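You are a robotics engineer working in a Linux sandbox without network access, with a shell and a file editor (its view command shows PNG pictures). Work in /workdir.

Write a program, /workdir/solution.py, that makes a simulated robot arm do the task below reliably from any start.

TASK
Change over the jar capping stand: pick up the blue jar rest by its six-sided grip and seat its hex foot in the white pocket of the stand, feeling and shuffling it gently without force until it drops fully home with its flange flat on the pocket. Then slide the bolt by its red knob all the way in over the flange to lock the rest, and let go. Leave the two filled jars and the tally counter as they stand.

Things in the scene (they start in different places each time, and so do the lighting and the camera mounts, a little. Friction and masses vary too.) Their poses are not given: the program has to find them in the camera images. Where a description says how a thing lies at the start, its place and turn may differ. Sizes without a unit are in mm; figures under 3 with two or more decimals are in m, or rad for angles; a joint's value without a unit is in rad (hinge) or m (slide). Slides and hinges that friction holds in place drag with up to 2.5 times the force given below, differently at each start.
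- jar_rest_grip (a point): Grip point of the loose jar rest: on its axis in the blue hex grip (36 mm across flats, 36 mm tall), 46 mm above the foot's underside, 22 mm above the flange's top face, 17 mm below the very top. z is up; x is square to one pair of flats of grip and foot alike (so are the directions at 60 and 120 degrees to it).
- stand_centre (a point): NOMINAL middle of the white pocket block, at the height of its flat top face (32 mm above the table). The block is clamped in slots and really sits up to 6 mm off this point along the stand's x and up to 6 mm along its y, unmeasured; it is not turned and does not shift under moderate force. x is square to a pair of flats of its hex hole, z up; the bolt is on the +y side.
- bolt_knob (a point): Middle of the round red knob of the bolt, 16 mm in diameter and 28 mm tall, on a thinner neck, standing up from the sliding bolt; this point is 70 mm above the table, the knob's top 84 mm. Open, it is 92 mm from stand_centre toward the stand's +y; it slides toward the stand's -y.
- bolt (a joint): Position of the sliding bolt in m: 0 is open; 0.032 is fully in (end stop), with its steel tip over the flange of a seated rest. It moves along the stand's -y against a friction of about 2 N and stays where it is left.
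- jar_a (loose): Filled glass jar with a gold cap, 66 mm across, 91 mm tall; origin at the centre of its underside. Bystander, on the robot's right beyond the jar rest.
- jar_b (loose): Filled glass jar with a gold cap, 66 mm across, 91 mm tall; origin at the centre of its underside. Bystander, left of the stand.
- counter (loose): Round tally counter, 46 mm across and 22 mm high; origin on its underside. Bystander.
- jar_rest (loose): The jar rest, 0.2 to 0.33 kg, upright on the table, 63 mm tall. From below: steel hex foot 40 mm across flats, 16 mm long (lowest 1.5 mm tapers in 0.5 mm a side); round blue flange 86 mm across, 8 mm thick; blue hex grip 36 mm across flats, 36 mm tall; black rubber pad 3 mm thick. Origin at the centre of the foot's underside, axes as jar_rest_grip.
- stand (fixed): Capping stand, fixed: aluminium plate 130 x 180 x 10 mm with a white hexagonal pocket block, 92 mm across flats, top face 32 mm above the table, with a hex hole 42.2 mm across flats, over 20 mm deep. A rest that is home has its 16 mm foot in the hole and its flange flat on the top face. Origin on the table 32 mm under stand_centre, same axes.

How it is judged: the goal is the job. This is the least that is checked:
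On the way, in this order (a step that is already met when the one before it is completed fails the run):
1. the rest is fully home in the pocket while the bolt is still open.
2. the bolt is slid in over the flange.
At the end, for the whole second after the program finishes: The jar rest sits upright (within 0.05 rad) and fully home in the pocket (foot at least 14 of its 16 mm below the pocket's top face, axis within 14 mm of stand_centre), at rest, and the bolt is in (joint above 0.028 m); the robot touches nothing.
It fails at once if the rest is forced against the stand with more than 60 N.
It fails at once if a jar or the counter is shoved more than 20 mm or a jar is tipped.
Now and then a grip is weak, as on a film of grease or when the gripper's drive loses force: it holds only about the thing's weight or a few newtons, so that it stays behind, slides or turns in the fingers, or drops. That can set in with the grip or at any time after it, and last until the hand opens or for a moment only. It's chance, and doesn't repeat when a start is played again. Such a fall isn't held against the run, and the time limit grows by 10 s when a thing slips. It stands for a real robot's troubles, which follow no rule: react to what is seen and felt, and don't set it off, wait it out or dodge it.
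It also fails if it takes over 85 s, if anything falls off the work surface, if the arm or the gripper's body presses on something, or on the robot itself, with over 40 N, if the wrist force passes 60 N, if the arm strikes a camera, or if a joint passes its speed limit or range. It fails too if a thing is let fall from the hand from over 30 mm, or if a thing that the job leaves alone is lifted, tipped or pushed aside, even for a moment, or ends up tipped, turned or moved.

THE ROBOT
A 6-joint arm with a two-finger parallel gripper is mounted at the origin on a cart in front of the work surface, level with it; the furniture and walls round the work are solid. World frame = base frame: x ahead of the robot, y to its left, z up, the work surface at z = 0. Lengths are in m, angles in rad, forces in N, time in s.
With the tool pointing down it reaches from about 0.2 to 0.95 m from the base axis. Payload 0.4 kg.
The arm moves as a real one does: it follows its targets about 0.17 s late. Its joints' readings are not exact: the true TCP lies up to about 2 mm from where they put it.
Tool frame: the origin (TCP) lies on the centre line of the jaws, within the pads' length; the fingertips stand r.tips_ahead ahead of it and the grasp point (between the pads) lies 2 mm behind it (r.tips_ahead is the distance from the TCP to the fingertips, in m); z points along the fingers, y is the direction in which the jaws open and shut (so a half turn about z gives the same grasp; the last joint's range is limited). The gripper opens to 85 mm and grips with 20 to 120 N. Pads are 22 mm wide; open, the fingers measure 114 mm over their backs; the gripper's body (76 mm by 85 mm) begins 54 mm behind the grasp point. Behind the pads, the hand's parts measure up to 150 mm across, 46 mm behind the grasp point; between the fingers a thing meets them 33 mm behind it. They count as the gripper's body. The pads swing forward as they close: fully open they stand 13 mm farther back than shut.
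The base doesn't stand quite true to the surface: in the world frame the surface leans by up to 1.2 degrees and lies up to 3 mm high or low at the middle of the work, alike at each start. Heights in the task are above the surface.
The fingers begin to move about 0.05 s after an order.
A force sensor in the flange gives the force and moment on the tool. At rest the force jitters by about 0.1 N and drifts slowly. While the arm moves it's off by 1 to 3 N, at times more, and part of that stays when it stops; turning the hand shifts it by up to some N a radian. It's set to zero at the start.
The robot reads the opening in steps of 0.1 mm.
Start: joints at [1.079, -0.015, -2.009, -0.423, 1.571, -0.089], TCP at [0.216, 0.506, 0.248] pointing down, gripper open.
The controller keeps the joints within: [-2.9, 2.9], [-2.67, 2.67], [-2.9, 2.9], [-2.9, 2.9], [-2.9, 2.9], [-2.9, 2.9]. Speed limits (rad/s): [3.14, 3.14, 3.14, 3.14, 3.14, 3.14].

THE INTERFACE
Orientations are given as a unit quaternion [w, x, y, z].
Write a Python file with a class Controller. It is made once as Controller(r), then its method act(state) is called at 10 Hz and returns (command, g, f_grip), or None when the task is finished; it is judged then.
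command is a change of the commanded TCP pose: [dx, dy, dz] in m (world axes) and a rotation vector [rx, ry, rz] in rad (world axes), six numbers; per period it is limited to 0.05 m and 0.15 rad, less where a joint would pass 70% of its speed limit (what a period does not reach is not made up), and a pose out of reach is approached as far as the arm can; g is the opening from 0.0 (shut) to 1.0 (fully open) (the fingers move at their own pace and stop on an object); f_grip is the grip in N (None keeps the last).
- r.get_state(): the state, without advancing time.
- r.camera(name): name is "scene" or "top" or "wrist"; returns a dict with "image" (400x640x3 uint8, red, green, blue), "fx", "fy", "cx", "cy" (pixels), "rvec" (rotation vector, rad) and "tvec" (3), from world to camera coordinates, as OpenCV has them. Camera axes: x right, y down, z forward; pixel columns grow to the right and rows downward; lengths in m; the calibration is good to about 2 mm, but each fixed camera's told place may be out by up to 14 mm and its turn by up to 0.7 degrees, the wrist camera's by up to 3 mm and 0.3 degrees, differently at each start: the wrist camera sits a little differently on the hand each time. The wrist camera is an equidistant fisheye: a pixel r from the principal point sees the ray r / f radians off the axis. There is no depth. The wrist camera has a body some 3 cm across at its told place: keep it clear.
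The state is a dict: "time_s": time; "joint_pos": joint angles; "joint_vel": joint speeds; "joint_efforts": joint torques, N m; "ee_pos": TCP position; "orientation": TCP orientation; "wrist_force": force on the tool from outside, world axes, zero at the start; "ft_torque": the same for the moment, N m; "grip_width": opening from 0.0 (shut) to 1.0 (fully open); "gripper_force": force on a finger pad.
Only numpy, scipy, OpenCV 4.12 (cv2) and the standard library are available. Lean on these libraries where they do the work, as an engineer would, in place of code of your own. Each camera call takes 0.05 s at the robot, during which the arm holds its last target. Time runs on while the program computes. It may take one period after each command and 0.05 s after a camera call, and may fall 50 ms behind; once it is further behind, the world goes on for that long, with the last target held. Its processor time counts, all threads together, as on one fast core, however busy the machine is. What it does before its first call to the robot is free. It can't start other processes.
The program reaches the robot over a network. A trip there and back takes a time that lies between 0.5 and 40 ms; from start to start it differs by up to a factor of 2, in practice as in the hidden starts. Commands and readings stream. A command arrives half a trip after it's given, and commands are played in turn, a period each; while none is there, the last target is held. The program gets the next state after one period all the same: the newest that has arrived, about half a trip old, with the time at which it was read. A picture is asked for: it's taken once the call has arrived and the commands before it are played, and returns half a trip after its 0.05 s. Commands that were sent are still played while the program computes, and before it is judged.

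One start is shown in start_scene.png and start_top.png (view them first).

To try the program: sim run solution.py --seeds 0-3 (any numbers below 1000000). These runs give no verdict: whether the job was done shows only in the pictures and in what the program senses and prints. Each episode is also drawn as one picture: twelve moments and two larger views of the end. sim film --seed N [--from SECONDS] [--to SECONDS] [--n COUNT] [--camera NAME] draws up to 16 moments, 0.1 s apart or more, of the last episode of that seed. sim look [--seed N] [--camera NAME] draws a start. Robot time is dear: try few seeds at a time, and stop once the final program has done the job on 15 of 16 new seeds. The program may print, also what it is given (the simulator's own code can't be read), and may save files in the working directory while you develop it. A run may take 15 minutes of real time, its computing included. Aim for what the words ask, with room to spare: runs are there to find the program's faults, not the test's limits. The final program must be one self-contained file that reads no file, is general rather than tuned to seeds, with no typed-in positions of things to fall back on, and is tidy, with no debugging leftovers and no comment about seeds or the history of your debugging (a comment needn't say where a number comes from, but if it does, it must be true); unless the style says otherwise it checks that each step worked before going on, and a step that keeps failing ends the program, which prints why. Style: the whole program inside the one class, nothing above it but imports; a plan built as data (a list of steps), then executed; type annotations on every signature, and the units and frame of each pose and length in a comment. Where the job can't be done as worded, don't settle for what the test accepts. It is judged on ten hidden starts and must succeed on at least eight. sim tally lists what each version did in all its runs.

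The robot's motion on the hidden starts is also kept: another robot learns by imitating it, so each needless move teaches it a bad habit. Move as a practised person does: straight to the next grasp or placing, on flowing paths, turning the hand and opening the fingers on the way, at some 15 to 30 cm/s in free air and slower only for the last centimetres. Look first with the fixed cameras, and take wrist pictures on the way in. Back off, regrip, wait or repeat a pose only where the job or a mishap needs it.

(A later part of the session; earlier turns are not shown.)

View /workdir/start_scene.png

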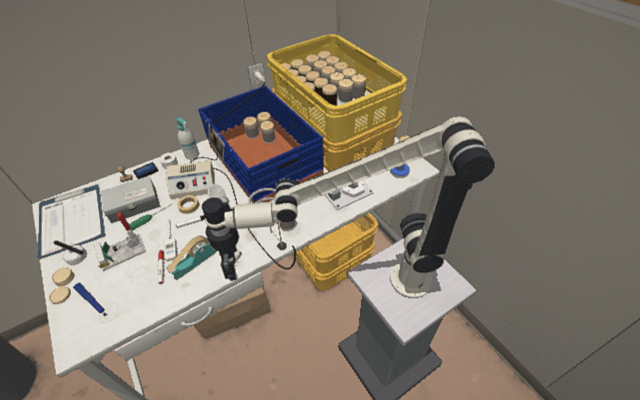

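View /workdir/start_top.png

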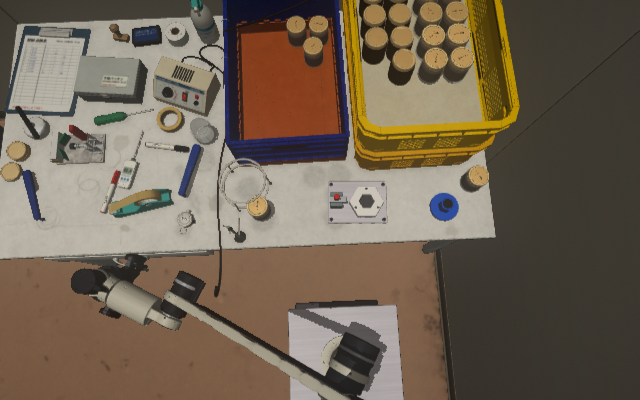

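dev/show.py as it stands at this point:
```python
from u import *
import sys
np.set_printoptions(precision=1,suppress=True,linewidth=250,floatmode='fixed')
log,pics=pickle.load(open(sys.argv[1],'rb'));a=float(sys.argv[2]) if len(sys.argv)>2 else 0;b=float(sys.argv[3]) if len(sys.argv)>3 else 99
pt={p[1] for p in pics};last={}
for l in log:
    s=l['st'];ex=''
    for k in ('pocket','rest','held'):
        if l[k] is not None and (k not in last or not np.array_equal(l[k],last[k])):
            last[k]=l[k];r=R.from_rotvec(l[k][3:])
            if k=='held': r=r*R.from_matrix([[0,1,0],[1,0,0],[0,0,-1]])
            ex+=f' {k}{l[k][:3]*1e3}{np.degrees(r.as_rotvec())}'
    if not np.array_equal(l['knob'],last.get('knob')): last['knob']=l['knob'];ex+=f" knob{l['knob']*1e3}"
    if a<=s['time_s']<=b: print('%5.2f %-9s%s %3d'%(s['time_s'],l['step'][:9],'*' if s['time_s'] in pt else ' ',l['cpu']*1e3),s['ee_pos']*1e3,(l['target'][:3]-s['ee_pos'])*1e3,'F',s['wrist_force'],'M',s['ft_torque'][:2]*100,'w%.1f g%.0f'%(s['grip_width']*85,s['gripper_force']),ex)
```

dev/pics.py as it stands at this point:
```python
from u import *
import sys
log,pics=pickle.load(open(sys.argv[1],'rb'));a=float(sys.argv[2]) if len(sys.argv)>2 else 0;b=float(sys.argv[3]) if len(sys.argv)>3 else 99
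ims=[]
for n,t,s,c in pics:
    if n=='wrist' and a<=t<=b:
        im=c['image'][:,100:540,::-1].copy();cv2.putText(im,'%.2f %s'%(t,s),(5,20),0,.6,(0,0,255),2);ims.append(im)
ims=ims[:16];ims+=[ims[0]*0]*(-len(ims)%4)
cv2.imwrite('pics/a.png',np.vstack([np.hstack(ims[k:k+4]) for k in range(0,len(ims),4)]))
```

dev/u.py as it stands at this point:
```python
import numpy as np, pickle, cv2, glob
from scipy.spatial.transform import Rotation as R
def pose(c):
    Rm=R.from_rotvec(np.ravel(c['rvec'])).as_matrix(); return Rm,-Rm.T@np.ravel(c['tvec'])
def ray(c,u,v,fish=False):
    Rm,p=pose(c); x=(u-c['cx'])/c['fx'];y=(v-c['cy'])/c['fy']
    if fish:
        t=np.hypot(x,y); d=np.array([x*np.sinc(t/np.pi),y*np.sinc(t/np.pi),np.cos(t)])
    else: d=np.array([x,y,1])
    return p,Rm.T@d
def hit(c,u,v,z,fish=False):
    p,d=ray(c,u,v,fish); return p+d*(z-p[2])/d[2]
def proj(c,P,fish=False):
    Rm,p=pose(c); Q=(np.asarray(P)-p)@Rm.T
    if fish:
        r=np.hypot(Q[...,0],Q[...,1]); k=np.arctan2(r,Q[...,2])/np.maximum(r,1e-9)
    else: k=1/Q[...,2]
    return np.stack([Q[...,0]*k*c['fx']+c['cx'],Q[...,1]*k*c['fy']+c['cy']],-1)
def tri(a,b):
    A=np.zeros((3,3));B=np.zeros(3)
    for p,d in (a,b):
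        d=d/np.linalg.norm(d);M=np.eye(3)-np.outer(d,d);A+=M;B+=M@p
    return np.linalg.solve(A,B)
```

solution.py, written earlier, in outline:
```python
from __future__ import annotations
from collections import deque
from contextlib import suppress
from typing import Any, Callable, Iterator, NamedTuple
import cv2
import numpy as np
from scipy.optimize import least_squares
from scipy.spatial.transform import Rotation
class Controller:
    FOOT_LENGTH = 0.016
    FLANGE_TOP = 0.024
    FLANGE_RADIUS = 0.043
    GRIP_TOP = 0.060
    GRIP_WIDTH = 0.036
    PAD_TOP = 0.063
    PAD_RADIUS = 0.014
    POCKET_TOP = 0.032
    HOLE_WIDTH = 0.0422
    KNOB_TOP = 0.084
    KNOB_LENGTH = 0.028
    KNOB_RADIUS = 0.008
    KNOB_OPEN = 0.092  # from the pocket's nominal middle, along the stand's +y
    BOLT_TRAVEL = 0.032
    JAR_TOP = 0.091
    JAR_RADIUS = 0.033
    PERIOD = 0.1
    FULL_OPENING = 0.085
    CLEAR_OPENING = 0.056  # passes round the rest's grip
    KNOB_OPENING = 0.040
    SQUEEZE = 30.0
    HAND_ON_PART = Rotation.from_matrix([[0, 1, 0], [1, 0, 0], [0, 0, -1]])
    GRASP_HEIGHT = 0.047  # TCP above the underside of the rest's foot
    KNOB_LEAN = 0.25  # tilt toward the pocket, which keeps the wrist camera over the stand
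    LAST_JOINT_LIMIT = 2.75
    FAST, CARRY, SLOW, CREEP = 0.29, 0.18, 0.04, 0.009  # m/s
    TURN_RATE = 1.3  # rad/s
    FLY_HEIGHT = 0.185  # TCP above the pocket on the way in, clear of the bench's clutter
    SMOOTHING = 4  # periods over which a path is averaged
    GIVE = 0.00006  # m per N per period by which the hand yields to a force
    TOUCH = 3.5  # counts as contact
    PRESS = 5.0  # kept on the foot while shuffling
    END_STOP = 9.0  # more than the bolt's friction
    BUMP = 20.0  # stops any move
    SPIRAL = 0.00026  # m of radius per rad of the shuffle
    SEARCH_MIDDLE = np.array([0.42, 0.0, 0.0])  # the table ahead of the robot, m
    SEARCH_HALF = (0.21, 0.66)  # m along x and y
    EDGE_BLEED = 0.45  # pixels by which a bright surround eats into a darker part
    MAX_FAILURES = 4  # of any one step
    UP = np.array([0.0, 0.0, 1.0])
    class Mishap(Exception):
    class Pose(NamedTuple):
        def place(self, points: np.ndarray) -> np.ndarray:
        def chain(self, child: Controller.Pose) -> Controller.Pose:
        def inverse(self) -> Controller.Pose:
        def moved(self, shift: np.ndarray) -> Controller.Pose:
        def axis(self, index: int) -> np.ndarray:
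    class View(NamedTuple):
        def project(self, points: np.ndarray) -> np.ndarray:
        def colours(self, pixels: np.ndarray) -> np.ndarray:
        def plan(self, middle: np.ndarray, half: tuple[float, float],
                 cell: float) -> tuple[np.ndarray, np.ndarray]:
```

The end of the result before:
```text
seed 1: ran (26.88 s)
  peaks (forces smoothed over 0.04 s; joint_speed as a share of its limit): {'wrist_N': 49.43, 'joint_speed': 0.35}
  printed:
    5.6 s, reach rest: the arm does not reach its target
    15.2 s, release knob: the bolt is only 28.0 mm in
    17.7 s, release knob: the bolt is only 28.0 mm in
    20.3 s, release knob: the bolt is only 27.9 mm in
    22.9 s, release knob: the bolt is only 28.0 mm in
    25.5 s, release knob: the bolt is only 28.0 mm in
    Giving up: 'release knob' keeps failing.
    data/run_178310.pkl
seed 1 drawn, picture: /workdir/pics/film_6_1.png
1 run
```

```bash
cd /workdir; python3 dev/show.py data/run_178310.pkl 0 18 | awk 'NR<10 || NR>35'; python3 dev/pics.py data/run_178310.pkl 9.5 18
```

View /workdir/pics/a.png

```text
 0.00 survey       0 [213.7 504.6 245.7] [0.0 0.0 0.0] F [0.0 0.0 0.0] M [0.5 0.3] w85.0 g0  knob[0.0 0.0 0.0]
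 0.10 survey   * 218 [213.7 504.5 245.7] [ 0.0  0.0 -0.0] F [ 0.2 -0.0  0.1] M [0.1 0.4] w85.0 g0  pocket[441.0  39.0  32.0][ 0.0  0.0 17.2] rest[ 444.0 -138.0    0.0][0.0 0.0 0.0]
 0.25 survey       0 [213.7 504.5 245.7] [ 0.0  0.0 -0.0] F [-0.1 -0.0 -0.3] M [-0.1  0.3] w85.0 g0 
 0.35 reach res*  21 [213.7 504.6 245.7] [ 3.2 -6.5 -0.4] F [-0.1  0.2  0.2] M [-0.5  0.4] w85.0 g0 
 0.50 reach res    0 [213.6 504.6 246.2] [  9.7 -19.5  -1.6] F [-0.0  0.8  0.2] M [ 1.1 -0.3] w85.0 g0 
 0.60 reach res    0 [216.1 501.4 247.5] [ 16.7 -35.9  -4.2] F [ 0.1  1.1 -0.3] M [3.4 2.7] w85.0 g0 
 0.70 reach res    0 [221.3 492.0 247.3] [ 24.2 -52.5  -5.6] F [-0.1  0.7 -1.8] M [3.3 3.2] w85.0 g0 
 0.80 reach res    0 [229.3 476.4 246.5] [ 28.9 -62.9  -6.3] F [-0.6  0.4  0.1] M [3.2 3.1] w85.0 g0 
 0.90 reach res    0 [240.2 455.0 245.3] [ 30.7 -67.5  -6.8] F [0.3 1.9 0.3] M [2.8 0.2] w85.0 g0 
 3.86 reach res    1 [ 451.1 -157.9  113.1] [  1.0  -2.4 -28.6] F [ 1.4  4.9 -0.1] M [1.0 0.2] w55.9 g0 
 3.96 reach res    0 [ 453.2 -160.1  105.9] [ -0.9  -0.1 -31.6] F [ 1.2  5.0 -0.9] M [ 1.7 -2.8] w55.9 g0 
 4.06 reach res    0 [ 453.6 -160.5   95.5] [ -1.1   0.4 -30.6] F [ 2.6  5.7 -0.1] M [ 1.7 -0.9] w55.9 g0 
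 4.16 reach res    0 [ 453.9 -160.6   85.0] [ -1.3   0.5 -27.3] F [2.4 5.3 0.6] M [ 3.2 -0.8] w55.9 g0 
 4.26 reach res    0 [ 454.0 -160.7   75.2] [ -1.4   0.6 -22.5] F [2.1 4.0 0.3] M [ 3.3 -0.6] w55.9 g0 
 4.36 reach res    0 [ 454.1 -160.5   66.7] [ -1.5   0.4 -16.9] F [2.4 5.3 0.3] M [ 1.4 -1.3] w55.9 g0 
 4.46 reach res    0 [ 454.1 -160.2   60.0] [ -1.5   0.1 -11.2] F [1.9 4.5 0.1] M [ 2.5 -0.3] w55.9 g0 
 4.56 reach res    0 [ 454.2 -159.8   55.4] [-1.6 -0.3 -6.6] F [ 2.4  5.2 -0.0] M [ 2.4 -1.8] w55.9 g0 
 4.66 reach res    0 [ 454.3 -159.4   53.0] [-1.7 -0.7 -4.2] F [ 2.1  4.6 -0.0] M [3.0 0.1] w55.9 g0 
 4.76 reach res    0 [ 454.4 -159.1   52.0] [-1.8 -1.0 -3.2] F [2.0 5.0 0.3] M [ 2.8 -1.3] w55.9 g0 
 4.86 reach res    0 [ 454.5 -158.9   51.7] [-1.9 -1.2 -2.9] F [2.1 5.3 0.6] M [ 3.7 -1.1] w55.9 g0 
 4.96 reach res    0 [ 454.6 -158.8   51.6] [-2.0 -1.3 -2.8] F [1.7 4.9 0.5] M [ 3.3 -0.3] w55.9 g0 
 5.06 reach res    0 [ 454.6 -158.7   51.5] [-2.0 -1.4 -2.7] F [1.9 5.1 0.9] M [ 3.2 -1.1] w55.9 g0 
 5.16 reach res    0 [ 454.5 -158.7   51.5] [-1.9 -1.4 -2.6] F [2.1 4.9 0.7] M [ 3.3 -0.3] w55.9 g0 
 5.26 reach res    0 [ 454.5 -158.6   51.4] [-1.9 -1.5 -2.6] F [1.9 5.3 0.9] M [3.4 0.3] w55.9 g0 
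 5.36 reach res    0 [ 454.5 -158.6   51.4] [-1.9 -1.5 -2.6] F [2.0 5.3 0.8] M [ 3.8 -0.3] w55.9 g0 
 5.46 reach res    0 [ 454.5 -158.6   51.4] [-1.9 -1.5 -2.6] F [2.0 5.1 0.8] M [ 3.5 -0.2] w55.9 g0 
 5.56 R:reach r    0 [ 454.5 -158.6   51.4] [-1.9 -1.5 -2.6] F [2.2 5.1 0.9] M [3.8 0.3] w55.9 g0 
 5.66 R:reach r*  56 [ 454.5 -158.6   51.4] [-1.9 -1.5 -2.6] F [1.7 5.2 1.1] M [ 3.5 -0.0] w55.9 g0  rest[ 453.2 -160.2    2.8][  0.0   0.0 -18.3]
 5.81 R:reach r*  52 [ 454.5 -158.6   51.4] [-1.9 -1.5 -2.6] F [1.8 5.1 0.9] M [ 4.0 -0.5] w55.9 g0  rest[ 453.1 -160.2    2.9][  0.0   0.0 -18.2]
 5.96 reach res    0 [ 454.5 -158.6   51.4] [-1.8 -1.5 -2.3] F [2.0 5.2 1.0] M [ 3.5 -0.2] w55.9 g0 
 6.06 reach res    0 [ 454.5 -158.6   51.4] [-1.7 -1.5 -2.0] F [1.8 5.0 0.8] M [ 3.8 -0.4] w55.9 g0 
 6.16 reach res    0 [ 454.5 -158.6   51.4] [-1.5 -1.5 -1.8] F [2.1 5.1 0.8] M [ 4.0 -0.6] w55.9 g0 
 6.26 reach res    0 [ 454.5 -158.6   51.4] [-1.4 -1.6 -1.5] F [1.5 5.4 0.9] M [ 3.3 -0.6] w55.9 g0 
 6.36 grip rest    0 [ 454.5 -158.6   51.3] [-1.3 -1.6 -1.4] F [1.5 5.4 0.7] M [ 3.2 -0.3] w55.9 g0 
 6.46 grip rest    0 [ 454.2 -158.5   51.1] [-1.1 -1.7 -1.2] F [1.3 5.3 0.5] M [ 2.8 -0.3] w50.1 g0 
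 6.56 grip rest    0 [ 454.3 -158.0   51.0] [-1.2 -2.2 -1.1] F [-0.5 10.9 10.5] M [27.0 69.5] w35.4 g18 
 6.66 carry    *  39 [ 454.1 -158.3   51.2] [-0.9 -1.8  1.5] F [ 2.7  5.0 -0.5] M [ 0.1 -7.3] w35.3 g31  held[-1.5 -2.3 47.9][-0.0 -0.6 -0.0]
 6.81 carry        0 [ 453.7 -158.2   51.2] [-0.4 -1.6  7.0] F [ 2.6  5.8 -3.3] M [ 2.1 -3.0] w35.3 g31 
 6.91 carry        0 [ 453.2 -158.0   52.5] [ 0.3 -1.5 13.8] F [ 1.8  5.2 -3.9] M [-1.4  0.4] w35.3 g31 
 7.01 carry        0 [ 453.4 -157.9   56.8] [ 0.3 -1.2 20.6] F [ 2.0  4.9 -3.7] M [ 1.2 -0.8] w35.3 g31 
 7.11 carry    *  55 [ 454.3 -157.9   64.0] [-0.4  2.9 22.1] F [ 1.2  6.4 -3.3] M [-0.2 -1.6] w35.3 g31  held[-1.5 -2.3 47.9][ 0.0 -0.6 -0.0]
 7.26 carry        0 [ 455.5 -157.5   76.6] [-1.6 11.0 15.4] F [ 1.8  4.0 -3.7] M [-3.7 -2.6] w35.3 g31 
 7.36 carry        0 [ 455.5 -154.8   83.7] [-1.8 21.1 11.6] F [ 0.3  3.8 -2.5] M [-5.2 -0.8] w35.3 g31 
 7.46 carry    *  48 [ 456.0 -148.8   90.6] [-2.5 32.3  5.2] F [ 1.9  4.1 -2.4] M [-5.1  2.6] w35.3 g31  held[-1.5 -2.3 47.9][-0.0 -0.6 -0.0]
 7.61 carry        2 [ 458.4 -136.2   98.7] [-5.2 37.7 -3.0] F [ 2.1  4.4 -4.1] M [-1.9 -5.3] w35.3 g31 
 7.71 carry        2 [ 458.3 -124.1  100.2] [-5.5 43.6 -4.5] F [ 2.5  3.2 -2.6] M [-4.7 -0.5] w35.3 g31 
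 7.81 carry    *  28 [ 457.9 -108.1  100.6] [-5.6 45.6 -5.0] F [ 1.2  4.1 -1.3] M [-2.9 -1.1] w35.3 g31  held[-1.5 -2.3 47.9][ 0.0 -0.6 -0.0]
 7.97 carry        0 [457.5 -82.1 100.2] [-5.6 37.6 -4.7] F [ 3.9  4.1 -2.8] M [10.8 -7.3] w35.3 g31 
 8.07 carry    *  82 [456.7 -70.3 100.1] [-5.1 43.9 -4.8] F [ 0.6  4.6 -3.1] M [ 2.1 -5.3] w35.3 g31  pocket[449.3  21.3  35.4][ 0.0  0.0 18.0] held[-1.5 -2.3 47.9][ 0.0 -0.6 -0.0]
 8.22 carry        0 [456.5 -46.4 100.0] [-5.2 37.9 -4.7] F [ 2.5  4.6 -5.2] M [ 2.6 -3.7] w35.3 g31 
 8.32 carry    *  93 [455.9 -34.2  99.9] [-4.8 40.4 -5.4] F [ 1.6  1.6 -3.3] M [ 1.4 -4.3] w35.3 g31  pocket[449.1  21.2  35.3][ 0.0  0.0 18.0] held[-1.5 -2.3 47.9][-0.0 -0.6 -0.0]
 8.47 carry        0 [455.6 -10.6  99.7] [-4.5 26.9 -6.9] F [ 2.2  3.7 -3.3] M [ 1.3 -3.6] w35.3 g31 
 8.57 carry        0 [454.7  -0.7  98.9] [-3.7 22.5 -8.4] F [ 1.7  3.1 -3.8] M [2.5 0.7] w35.3 g31 
 8.67 carry    *  53 [454.4   9.8  98.2] [ -3.5  13.0 -10.0] F [ 1.3  3.3 -3.3] M [ 1.9 -1.8] w35.3 g31  held[-1.5 -2.3 47.8][ 0.0 -0.6 -0.0]
 8.82 carry        1 [453.4  21.8  94.9] [-2.5  1.0 -8.2] F [ 1.9  2.8 -2.9] M [ 2.2 -0.8] w35.3 g31 
 8.92 carry        0 [453.1  23.0  92.7] [-2.2 -0.1 -6.5] F [ 0.6  3.2 -3.1] M [-1.5  0.1] w35.3 g31 
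 9.02 seat         0 [452.9  23.7  90.7] [-2.3 -1.0 -5.4] F [ 1.8  2.7 -3.9] M [-1.4 -0.8] w35.3 g31 
 9.12 seat         1 [452.8  23.7  89.5] [-2.7 -1.3 -5.1] F [ 2.0  2.6 -3.0] M [-0.4 -0.8] w35.3 g31 
 9.22 seat     *  51 [452.7  23.3  88.5] [-2.8 -1.0 -5.0] F [ 2.3  2.9 -2.3] M [ 0.6 -0.7] w35.3 g31  held[-1.5 -2.3 47.8][ 0.0 -0.6 -0.0]
 9.37 seat         0 [452.3  23.1  87.3] [-2.7 -1.0 -4.7] F [ 2.0  3.3 -2.7] M [ 3.2 -1.4] w35.3 g31 
 9.47 seat         0 [452.0  22.9  86.6] [-2.6 -0.8 -4.9] F [ 2.2  3.3 -3.2] M [ 1.3 -1.8] w35.3 g31 
 9.57 seat         0 [451.7  23.1  85.7] [-2.5 -1.1 -4.9] F [ 2.3  3.1 -2.6] M [-2.6 -0.1] w35.3 g31 
 9.67 seat         0 [451.5  23.2  84.8] [-2.3 -1.4 -4.9] F [ 2.5  3.2 -2.6] M [ 0.1 -1.0] w35.3 g31 
 9.77 seat     *  48 [451.3  23.3  83.9] [-2.2 -1.6 -4.9] F [ 2.0  3.4 -2.0] M [ 1.4 -0.7] w35.3 g31  held[-1.5 -2.3 47.7][ 0.0 -0.6 -0.0]
 9.92 seat         0 [451.1  23.3  82.8] [-2.0 -1.8 -4.7] F [ 1.2  3.1 -3.0] M [-0.5 -0.3] w35.3 g31 
10.02 seat         0 [451.1  23.4  82.1] [-2.0 -2.0 -4.9] F [ 1.5  3.3 -3.3] M [-1.2 -0.5] w35.3 g31 
10.12 seat         1 [451.0  23.4  81.2] [-1.9 -2.3 -4.9] F [ 1.8  2.8 -2.8] M [-0.9 -0.3] w35.3 g31 
10.22 seat         0 [451.0  23.4  80.3] [-1.9 -2.2 -6.0] F [ 2.6  2.2 -2.8] M [-7.2  0.8] w35.3 g31 
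10.32 seat     *  41 [451.0  23.2  79.4] [-1.9 -2.1 -7.1] F [ 2.5  2.3 -2.8] M [-6.4  0.1] w35.3 g31  held[-1.5 -2.3 47.7][ 0.0 -0.6 -0.0]
10.47 seat         0 [451.0  23.0  77.4] [-1.9 -1.9 -7.1] F [ 2.5  3.1 -2.6] M [-0.8 -0.8] w35.3 g31 
10.57 seat         1 [451.0  22.9  75.9] [-1.9 -1.7 -7.6] F [ 2.2  3.5 -3.3] M [-1.0 -1.7] w35.3 g31 
10.67 seat         0 [451.0  22.7  74.0] [-1.9 -1.6 -6.6] F [ 2.1  3.2 -3.0] M [-1.0 -0.4] w35.3 g31 
10.77 seat         1 [451.0  22.7  72.1] [-1.9 -1.5 -5.6] F [ 2.0  2.9 -3.4] M [-1.3 -1.0] w35.3 g31 
10.87 seat     *  32 [450.9  22.6  70.7] [-1.8 -1.5 -5.1] F [ 2.2  3.4 -2.8] M [ 0.0 -1.0] w35.3 g31  held[-1.5 -2.3 47.7][ 0.0 -0.7 -0.0]
11.02 seat         1 [451.0  22.6  69.4] [-1.9 -1.4 -4.7] F [ 2.6  3.3 -3.0] M [-1.0 -0.9] w35.3 g31 
11.12 seat         0 [451.0  22.6  68.7] [-1.9 -1.4 -4.9] F [ 2.6  3.4 -3.3] M [-2.1 -1.5] w35.3 g31 
11.22 seat         0 [451.0  22.6  67.8] [-1.9 -1.4 -4.9] F [ 2.4  3.2 -2.8] M [-1.7 -0.9] w35.3 g31 
11.32 seat         0 [451.0  22.6  66.9] [-1.9 -1.4 -4.9] F [ 2.3  3.3 -3.0] M [-1.6 -0.5] w35.3 g31 
11.42 seat     *  55 [451.1  22.6  66.1] [-2.0 -1.4 -5.0] F [ 1.6  3.3 -1.2] M [-3.6 18.0] w35.3 g31  held[-1.5 -2.3 47.6][-0.0 -0.7 -0.0]
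11.57 release r    0 [451.8  22.5  65.9] [0.0 0.0 0.0] F [0.0 3.0 4.4] M [-17.9  62.5] w35.3 g32  rest[450.0  21.2  18.2][ 0.3 -0.2 17.9]
11.67 release r    0 [451.8  23.2  65.3] [ 0.1 -0.7  0.5] F [ 1.6  2.4 -0.8] M [2.5 1.9] w41.3 g0 
11.77 grip knob*  69 [451.2  23.2  64.9] [-0.3  2.4  2.8] F [ 2.2  3.4 -0.6] M [0.2 0.7] w55.2 g0  rest[450.0  20.9  17.9][ 0.0  0.0 18.5] knob[424.4 107.9  87.3]
11.93 grip knob    0 [452.1  23.8  66.4] [-3.1  8.2  4.8] F [ 2.5  2.5 -0.1] M [-1.9 -1.6] w55.9 g0 
12.03 grip knob    0 [452.1  25.5  68.4] [-5.8 15.9  7.6] F [ 3.2  1.8 -0.3] M [-2.6 -1.0] w55.9 g0 
12.12 grip knob    0 [451.2  30.2  71.5] [-8.6 23.9  9.1] F [ 3.0  2.8 -1.1] M [-4.0 -2.7] w55.9 g0 
12.22 grip knob    0 [449.3  38.0  75.7] [-10.4  28.6   7.6] F [1.2 3.9 1.5] M [-3.4 -1.1] w55.9 g0 
12.32 grip knob    0 [446.6  48.7  80.1] [-11.3  30.5   4.0] F [ 3.2  1.4 -0.8] M [-6.2 -2.8] w55.9 g0 
12.43 grip knob    1 [443.3  60.6  83.6] [-11.4  30.2   0.1] F [1.9 2.0 1.5] M [-6.2 -2.5] w55.9 g0 
12.53 grip knob    0 [439.9  72.9  85.8] [-10.6  26.5  -2.3] F [1.6 2.7 1.0] M [-9.3 -3.3] w50.1 g0 
12.62 grip knob    1 [437.0  84.7  86.9] [-9.3 20.2 -3.6] F [ 2.3  2.7 -0.2] M [-11.4  -3.9] w40.1 g0 
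12.72 grip knob    0 [434.7  94.8  87.4] [-7.7 12.4 -4.2] F [1.4 1.2 0.5] M [-12.2  -4.1] w40.0 g0 
12.82 grip knob    0 [432.5 102.8  87.3] [-5.5  4.4 -4.2] F [ 2.6  2.3 -0.2] M [-14.5  -5.0] w40.0 g0 
12.93 grip knob    0 [430.6 106.9  86.8] [-3.6  0.3 -3.6] F [ 3.2  2.4 -0.2] M [-15.9  -5.1] w40.0 g0 
13.03 grip knob    0 [429.7 108.4  86.4] [-2.7 -1.2 -3.3] F [ 2.1  1.9 -0.1] M [-15.8  -4.1] w40.0 g0 
13.12 grip knob    0 [429.4 108.6  86.2] [-2.3 -1.5 -3.0] F [ 2.7  2.3 -0.3] M [-16.7  -4.5] w40.0 g0 
13.22 grip knob    0 [429.2 108.4  86.1] [-2.2 -1.2 -2.9] F [ 2.4  2.0 -0.4] M [-17.0  -4.4] w40.0 g0 
13.32 grip knob    0 [429.3 107.8  86.0] [-2.3 -0.6 -2.8] F [ 2.9  2.7 -0.6] M [-16.7  -5.4] w34.2 g0 
13.43 grip knob    0 [428.6 107.3  85.6] [-1.6 -0.1 -2.4] F [-19.7  -5.7  22.6] M [-58.2 463.5] w19.5 g12 
13.53 grip knob    0 [426.7 106.8  85.5] [ 0.3  0.4 -2.3] F [-26.5  -8.7  34.7] M [-65.3 606.1] w14.7 g33 
13.62 slide bol    0 [426.7 106.8  85.6] [-0.5 -2.5 -0.7] F [-24.5  -7.8  29.7] M [-77.8 561.7] w14.7 g32 
13.72 slide bol    0 [426.7 106.7  85.7] [-0.4 -7.7  0.6] F [-22.1  -6.2  24.3] M [-75.9 507.6] w14.7 g31 
13.82 slide bol    0 [426.3 106.5  86.0] [  1.5 -13.2   0.5] F [-4.9  1.6  4.1] M [-18.6 175.8] w14.7 g29 
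13.93 slide bol    0 [426.0 106.0  86.3] [  4.2 -18.3  -0.6] F [ 11.1  10.2 -14.3] M [  31.0 -164.3] w14.7 g29 
14.03 slide bol    0 [427.2 101.7  86.5] [  6.0 -19.3  -2.0] F [ 21.1  11.6 -22.7] M [  34.5 -350.8] w14.7 g29 
14.12 slide bol    0 [428.8  96.8  86.6] [  6.6 -17.1  -3.5] F [ 21.7  12.4 -23.9] M [  29.4 -364.2] w14.7 g30 
14.22 slide bol    0 [430.9  91.5  86.3] [  5.2 -13.4  -3.3] F [ 6.0  7.2 -3.7] M [ 29.6 -50.0] w14.7 g31 
14.32 slide bol    0 [432.8  86.8  86.0] [  2.9 -10.0  -2.2] F [-11.8   1.6  15.0] M [ 22.4 287.6] w14.7 g33 
14.43 slide bol    0 [434.0  83.6  85.9] [ 1.1 -8.2 -1.0] F [-15.9  -0.0  19.6] M [ 18.0 384.9] w14.7 g34 
14.53 slide bol    0 [434.5  81.6  86.0] [ 0.2 -7.7 -0.3] F [-11.8   1.6  14.2] M [ 16.3 291.3] w14.7 g33 
14.62 slide bol    0 [434.7  80.3  86.2] [ 0.2 -7.6 -0.2] F [-2.0  4.9  5.0] M [ 25.5 114.8] w14.7 g33 
14.72 slide bol    0 [434.9  79.1  86.4] [ 0.7 -7.4 -0.7] F [ 7.4  7.6 -5.9] M [ 30.2 -77.5] w14.7 g31 
14.82 slide bol    0 [435.1  78.0  86.5] [ 1.4 -7.3 -1.3] F [ 11.2   9.7 -10.6] M [  53.4 -152.2] w14.7 g31 
14.93 slide bol    0 [435.1  77.9  86.5] [ 2.3 -8.1 -2.0] F [ 10.8  13.1 -12.3] M [  96.7 -154.5] w14.7 g31 
15.03 release k    0 [435.2  77.9  86.4] [0.0 0.0 0.0] F [ 7.1 13.8 -9.0] M [133.9 -80.2] w14.7 g31 
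15.12 release k    0 [435.9  74.0  86.1] [-0.7  3.9  0.3] F [ 1.3 -1.0 -1.0] M [-45.0  -2.9] w20.5 g0 
15.22 R:release*  25 [436.8  75.8  87.2] [0.0 0.0 0.0] F [ 2.2  2.6 -2.0] M [-17.8  -5.5] w35.3 g0  knob[432.7  81.1  87.3]
15.38 grip knob*  43 [436.9  77.0  88.0] [-0.5  0.0 -1.8] F [ 2.9  1.8 -1.5] M [-18.3  -5.5] w40.0 g0  knob[432.7  81.1  87.3]
15.53 grip knob    0 [438.3  76.6  89.1] [-2.2  1.6 -4.0] F [ 2.3  2.2 -1.1] M [-19.7  -5.6] w40.0 g0 
15.62 grip knob    0 [438.3  77.0  89.1] [-2.6  2.3 -5.0] F [ 1.5  2.0 -1.8] M [-18.5  -4.4] w40.0 g0 
15.72 grip knob    0 [439.4  78.2  90.0] [-4.1  2.3 -6.8] F [ 1.7  2.3 -1.3] M [-17.7  -5.5] w40.0 g0 
15.82 grip knob    0 [439.9  79.5  89.8] [-4.6  0.9 -6.6] F [ 1.9  2.8 -1.4] M [-17.9  -6.5] w40.0 g0 
15.93 grip knob    0 [438.9  80.8  88.1] [-3.6 -0.4 -5.0] F [ 1.6  3.0 -1.1] M [-17.2  -5.2] w40.0 g0 
16.02 grip knob    0 [438.1  81.5  87.0] [-2.8 -1.1 -3.8] F [ 1.2  2.2 -0.3] M [-16.1  -5.0] w40.0 g0 
16.12 grip knob    0 [437.7  81.8  86.4] [-2.4 -1.4 -3.2] F [ 1.5  1.7 -0.5] M [-16.3  -3.9] w40.0 g0 
16.23 grip knob    0 [437.5  81.9  86.1] [-2.1 -1.5 -2.9] F [ 1.3  2.0 -0.2] M [-16.3  -5.2] w40.0 g0 
16.32 grip knob    0 [437.3  81.9  85.9] [-2.0 -1.5 -2.7] F [ 1.9  2.2 -0.2] M [-16.1  -4.7] w34.2 g0 
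16.43 grip knob    0 [436.8  81.7  85.6] [-1.5 -1.2 -2.4] F [-18.0  -3.4  18.4] M [-19.4 421.2] w19.4 g11 
16.52 grip knob    0 [435.1  81.2  85.3] [ 0.2 -0.7 -2.1] F [-29.9  -6.7  36.7] M [-28.2 651.0] w14.8 g33 
16.62 slide bol    0 [435.1  81.2  85.3] [-1.0 -3.2  0.1] F [-29.9  -6.4  37.0] M [-28.7 655.3] w14.8 g33 
16.73 slide bol    0 [435.0  81.1  85.4] [-2.1 -4.8  1.6] F [-26.6  -4.7  29.4] M [-35.9 579.0] w14.8 g32 
16.82 slide bol    0 [434.6  80.9  85.8] [-1.7 -5.8  1.6] F [-6.8  1.6  5.7] M [-12.5 183.7] w14.8 g29 
16.93 slide bol    0 [434.2  80.7  86.2] [-0.3 -6.6  0.2] F [ 14.3   5.5 -17.0] M [ -39.4 -222.6] w14.7 g29 
17.02 slide bol    0 [434.1  80.5  86.4] [ 1.4 -7.2 -1.3] F [ 21.8   8.5 -24.9] M [ -21.9 -375.4] w14.7 g29 
17.12 slide bol    0 [434.1  80.5  86.4] [ 3.0 -7.9 -2.8] F [ 21.7  10.5 -26.0] M [  -5.3 -373.8] w14.7 g29 
17.23 slide bol    0 [434.3  80.5  86.1] [ 3.6 -8.9 -2.9] F [ 9.3  9.9 -8.3] M [  57.4 -125.0] w14.7 g31 
17.32 slide bol    0 [434.7  80.6  85.7] [  3.1 -10.3  -1.7] F [-9.8  7.3 13.8] M [119.8 255.9] w14.7 g33 
17.43 slide bol    0 [434.9  80.6  85.5] [  2.3 -11.8  -0.1] F [-19.2   7.4  24.1] M [166.5 449.6] w14.7 g34 
17.52 release k    0 [434.9  80.6  85.5] [0.0 0.0 0.0] F [-19.9   9.8  23.9] M [205.6 468.2] w14.7 g34 
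17.62 release k    0 [435.3  75.9  85.0] [-0.3  4.7  0.5] F [0.5 4.5 0.3] M [-3.3 -0.4] w20.5 g0 
17.73 R:release*  28 [435.8  79.6  86.1] [0.0 0.0 0.0] F [ 2.8  6.8 -0.7] M [-1.0 -4.3] w35.3 g0  knob[432.6  81.1  87.3]
17.88 grip knob*  48 [436.2  80.4  86.7] [-0.5 -0.6 -1.3] F [ 2.6  2.7 -0.3] M [-17.7  -5.4] w40.0 g0  knob[432.6  81.1  87.3]
```

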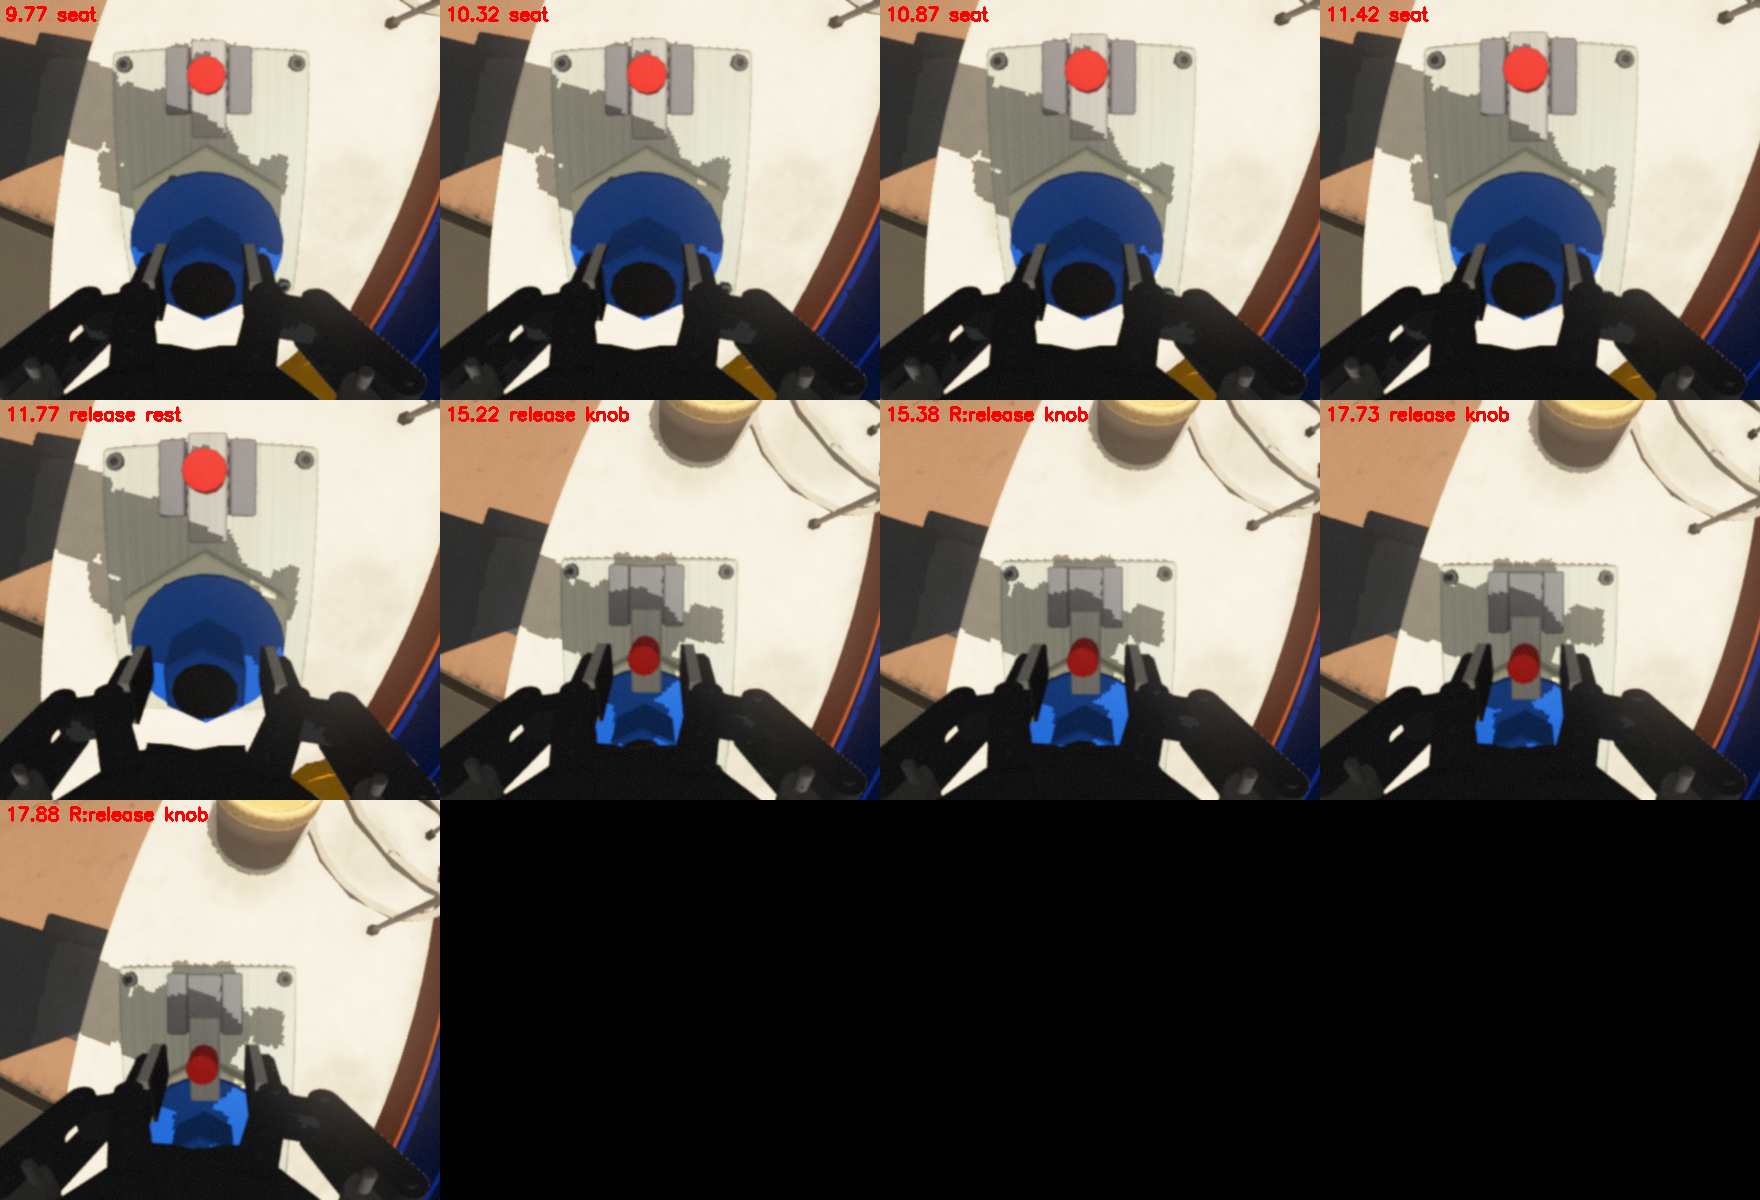

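```bash
cd /workdir; cat > dev/a.py <<'E'
from u import *
import sys; sys.path.insert(0,'.')
from solution import Controller as C
np.set_printoptions(precision=1,suppress=True,linewidth=200)
log,pics=pickle.load(open('data/run_178310.pkl','rb'))
pk=C.Pose(log[-1]['pocket'][:3],R.from_rotvec(log[-1]['pocket'][3:]))
rows=[]
for z in (0.052,0.018):
  o=[]
  for n,t,s,c in pics:
    if n=='wrist' and any(abs(t-x)<.02 for x in (8.67,11.77,15.22,17.88)) or (n=='wrist' and 2<t<2.9):
        v=C.make_view(c,True)
        ys,xs=np.mgrid[.125:.02:-.0002,-.03:.03:.0002]
        Pw=pk.place(np.stack([xs,ys,0*xs+z],-1).reshape(-1,3)).reshape(*xs.shape,3)
        im=v.colours(v.project(Pw))[...,::-1].astype(np.uint8).copy()
        for y in range(30,125,10): cv2.line(im,(0,(125-y)*5),(300,(125-y)*5),(0,200,0),1);cv2.putText(im,str(y),(0,(125-y)*5),0,.4,(0,0,0))
        k=C.fit_knob(v,pk.place(np.array([0,.076,.052])))
        if k is not None and z>.05:
            k=pk.inverse().place(k)*1e3;print(t,k);cv2.circle(im,(int((k[0]+30)*5),int((125-k[1])*5)),40,(255,255,0),1)
        o.append(im)
  rows.append(np.hstack(o))
cv2.imwrite('pics/a.png',np.vstack(rows))
E
python3 dev/a.py
```

View /workdir/pics/a.png

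```text
2.3 [ 1.8 91.5 52. ]
2.65 [ 2.4 90.9 52. ]
8.6667 [ 3.1 90.1 52. ]
11.7667 [ 3.3 90.  52. ]
15.225 [ 2.9 62.  52. ]
17.875 [ 2.8 62.1 52. ]
```

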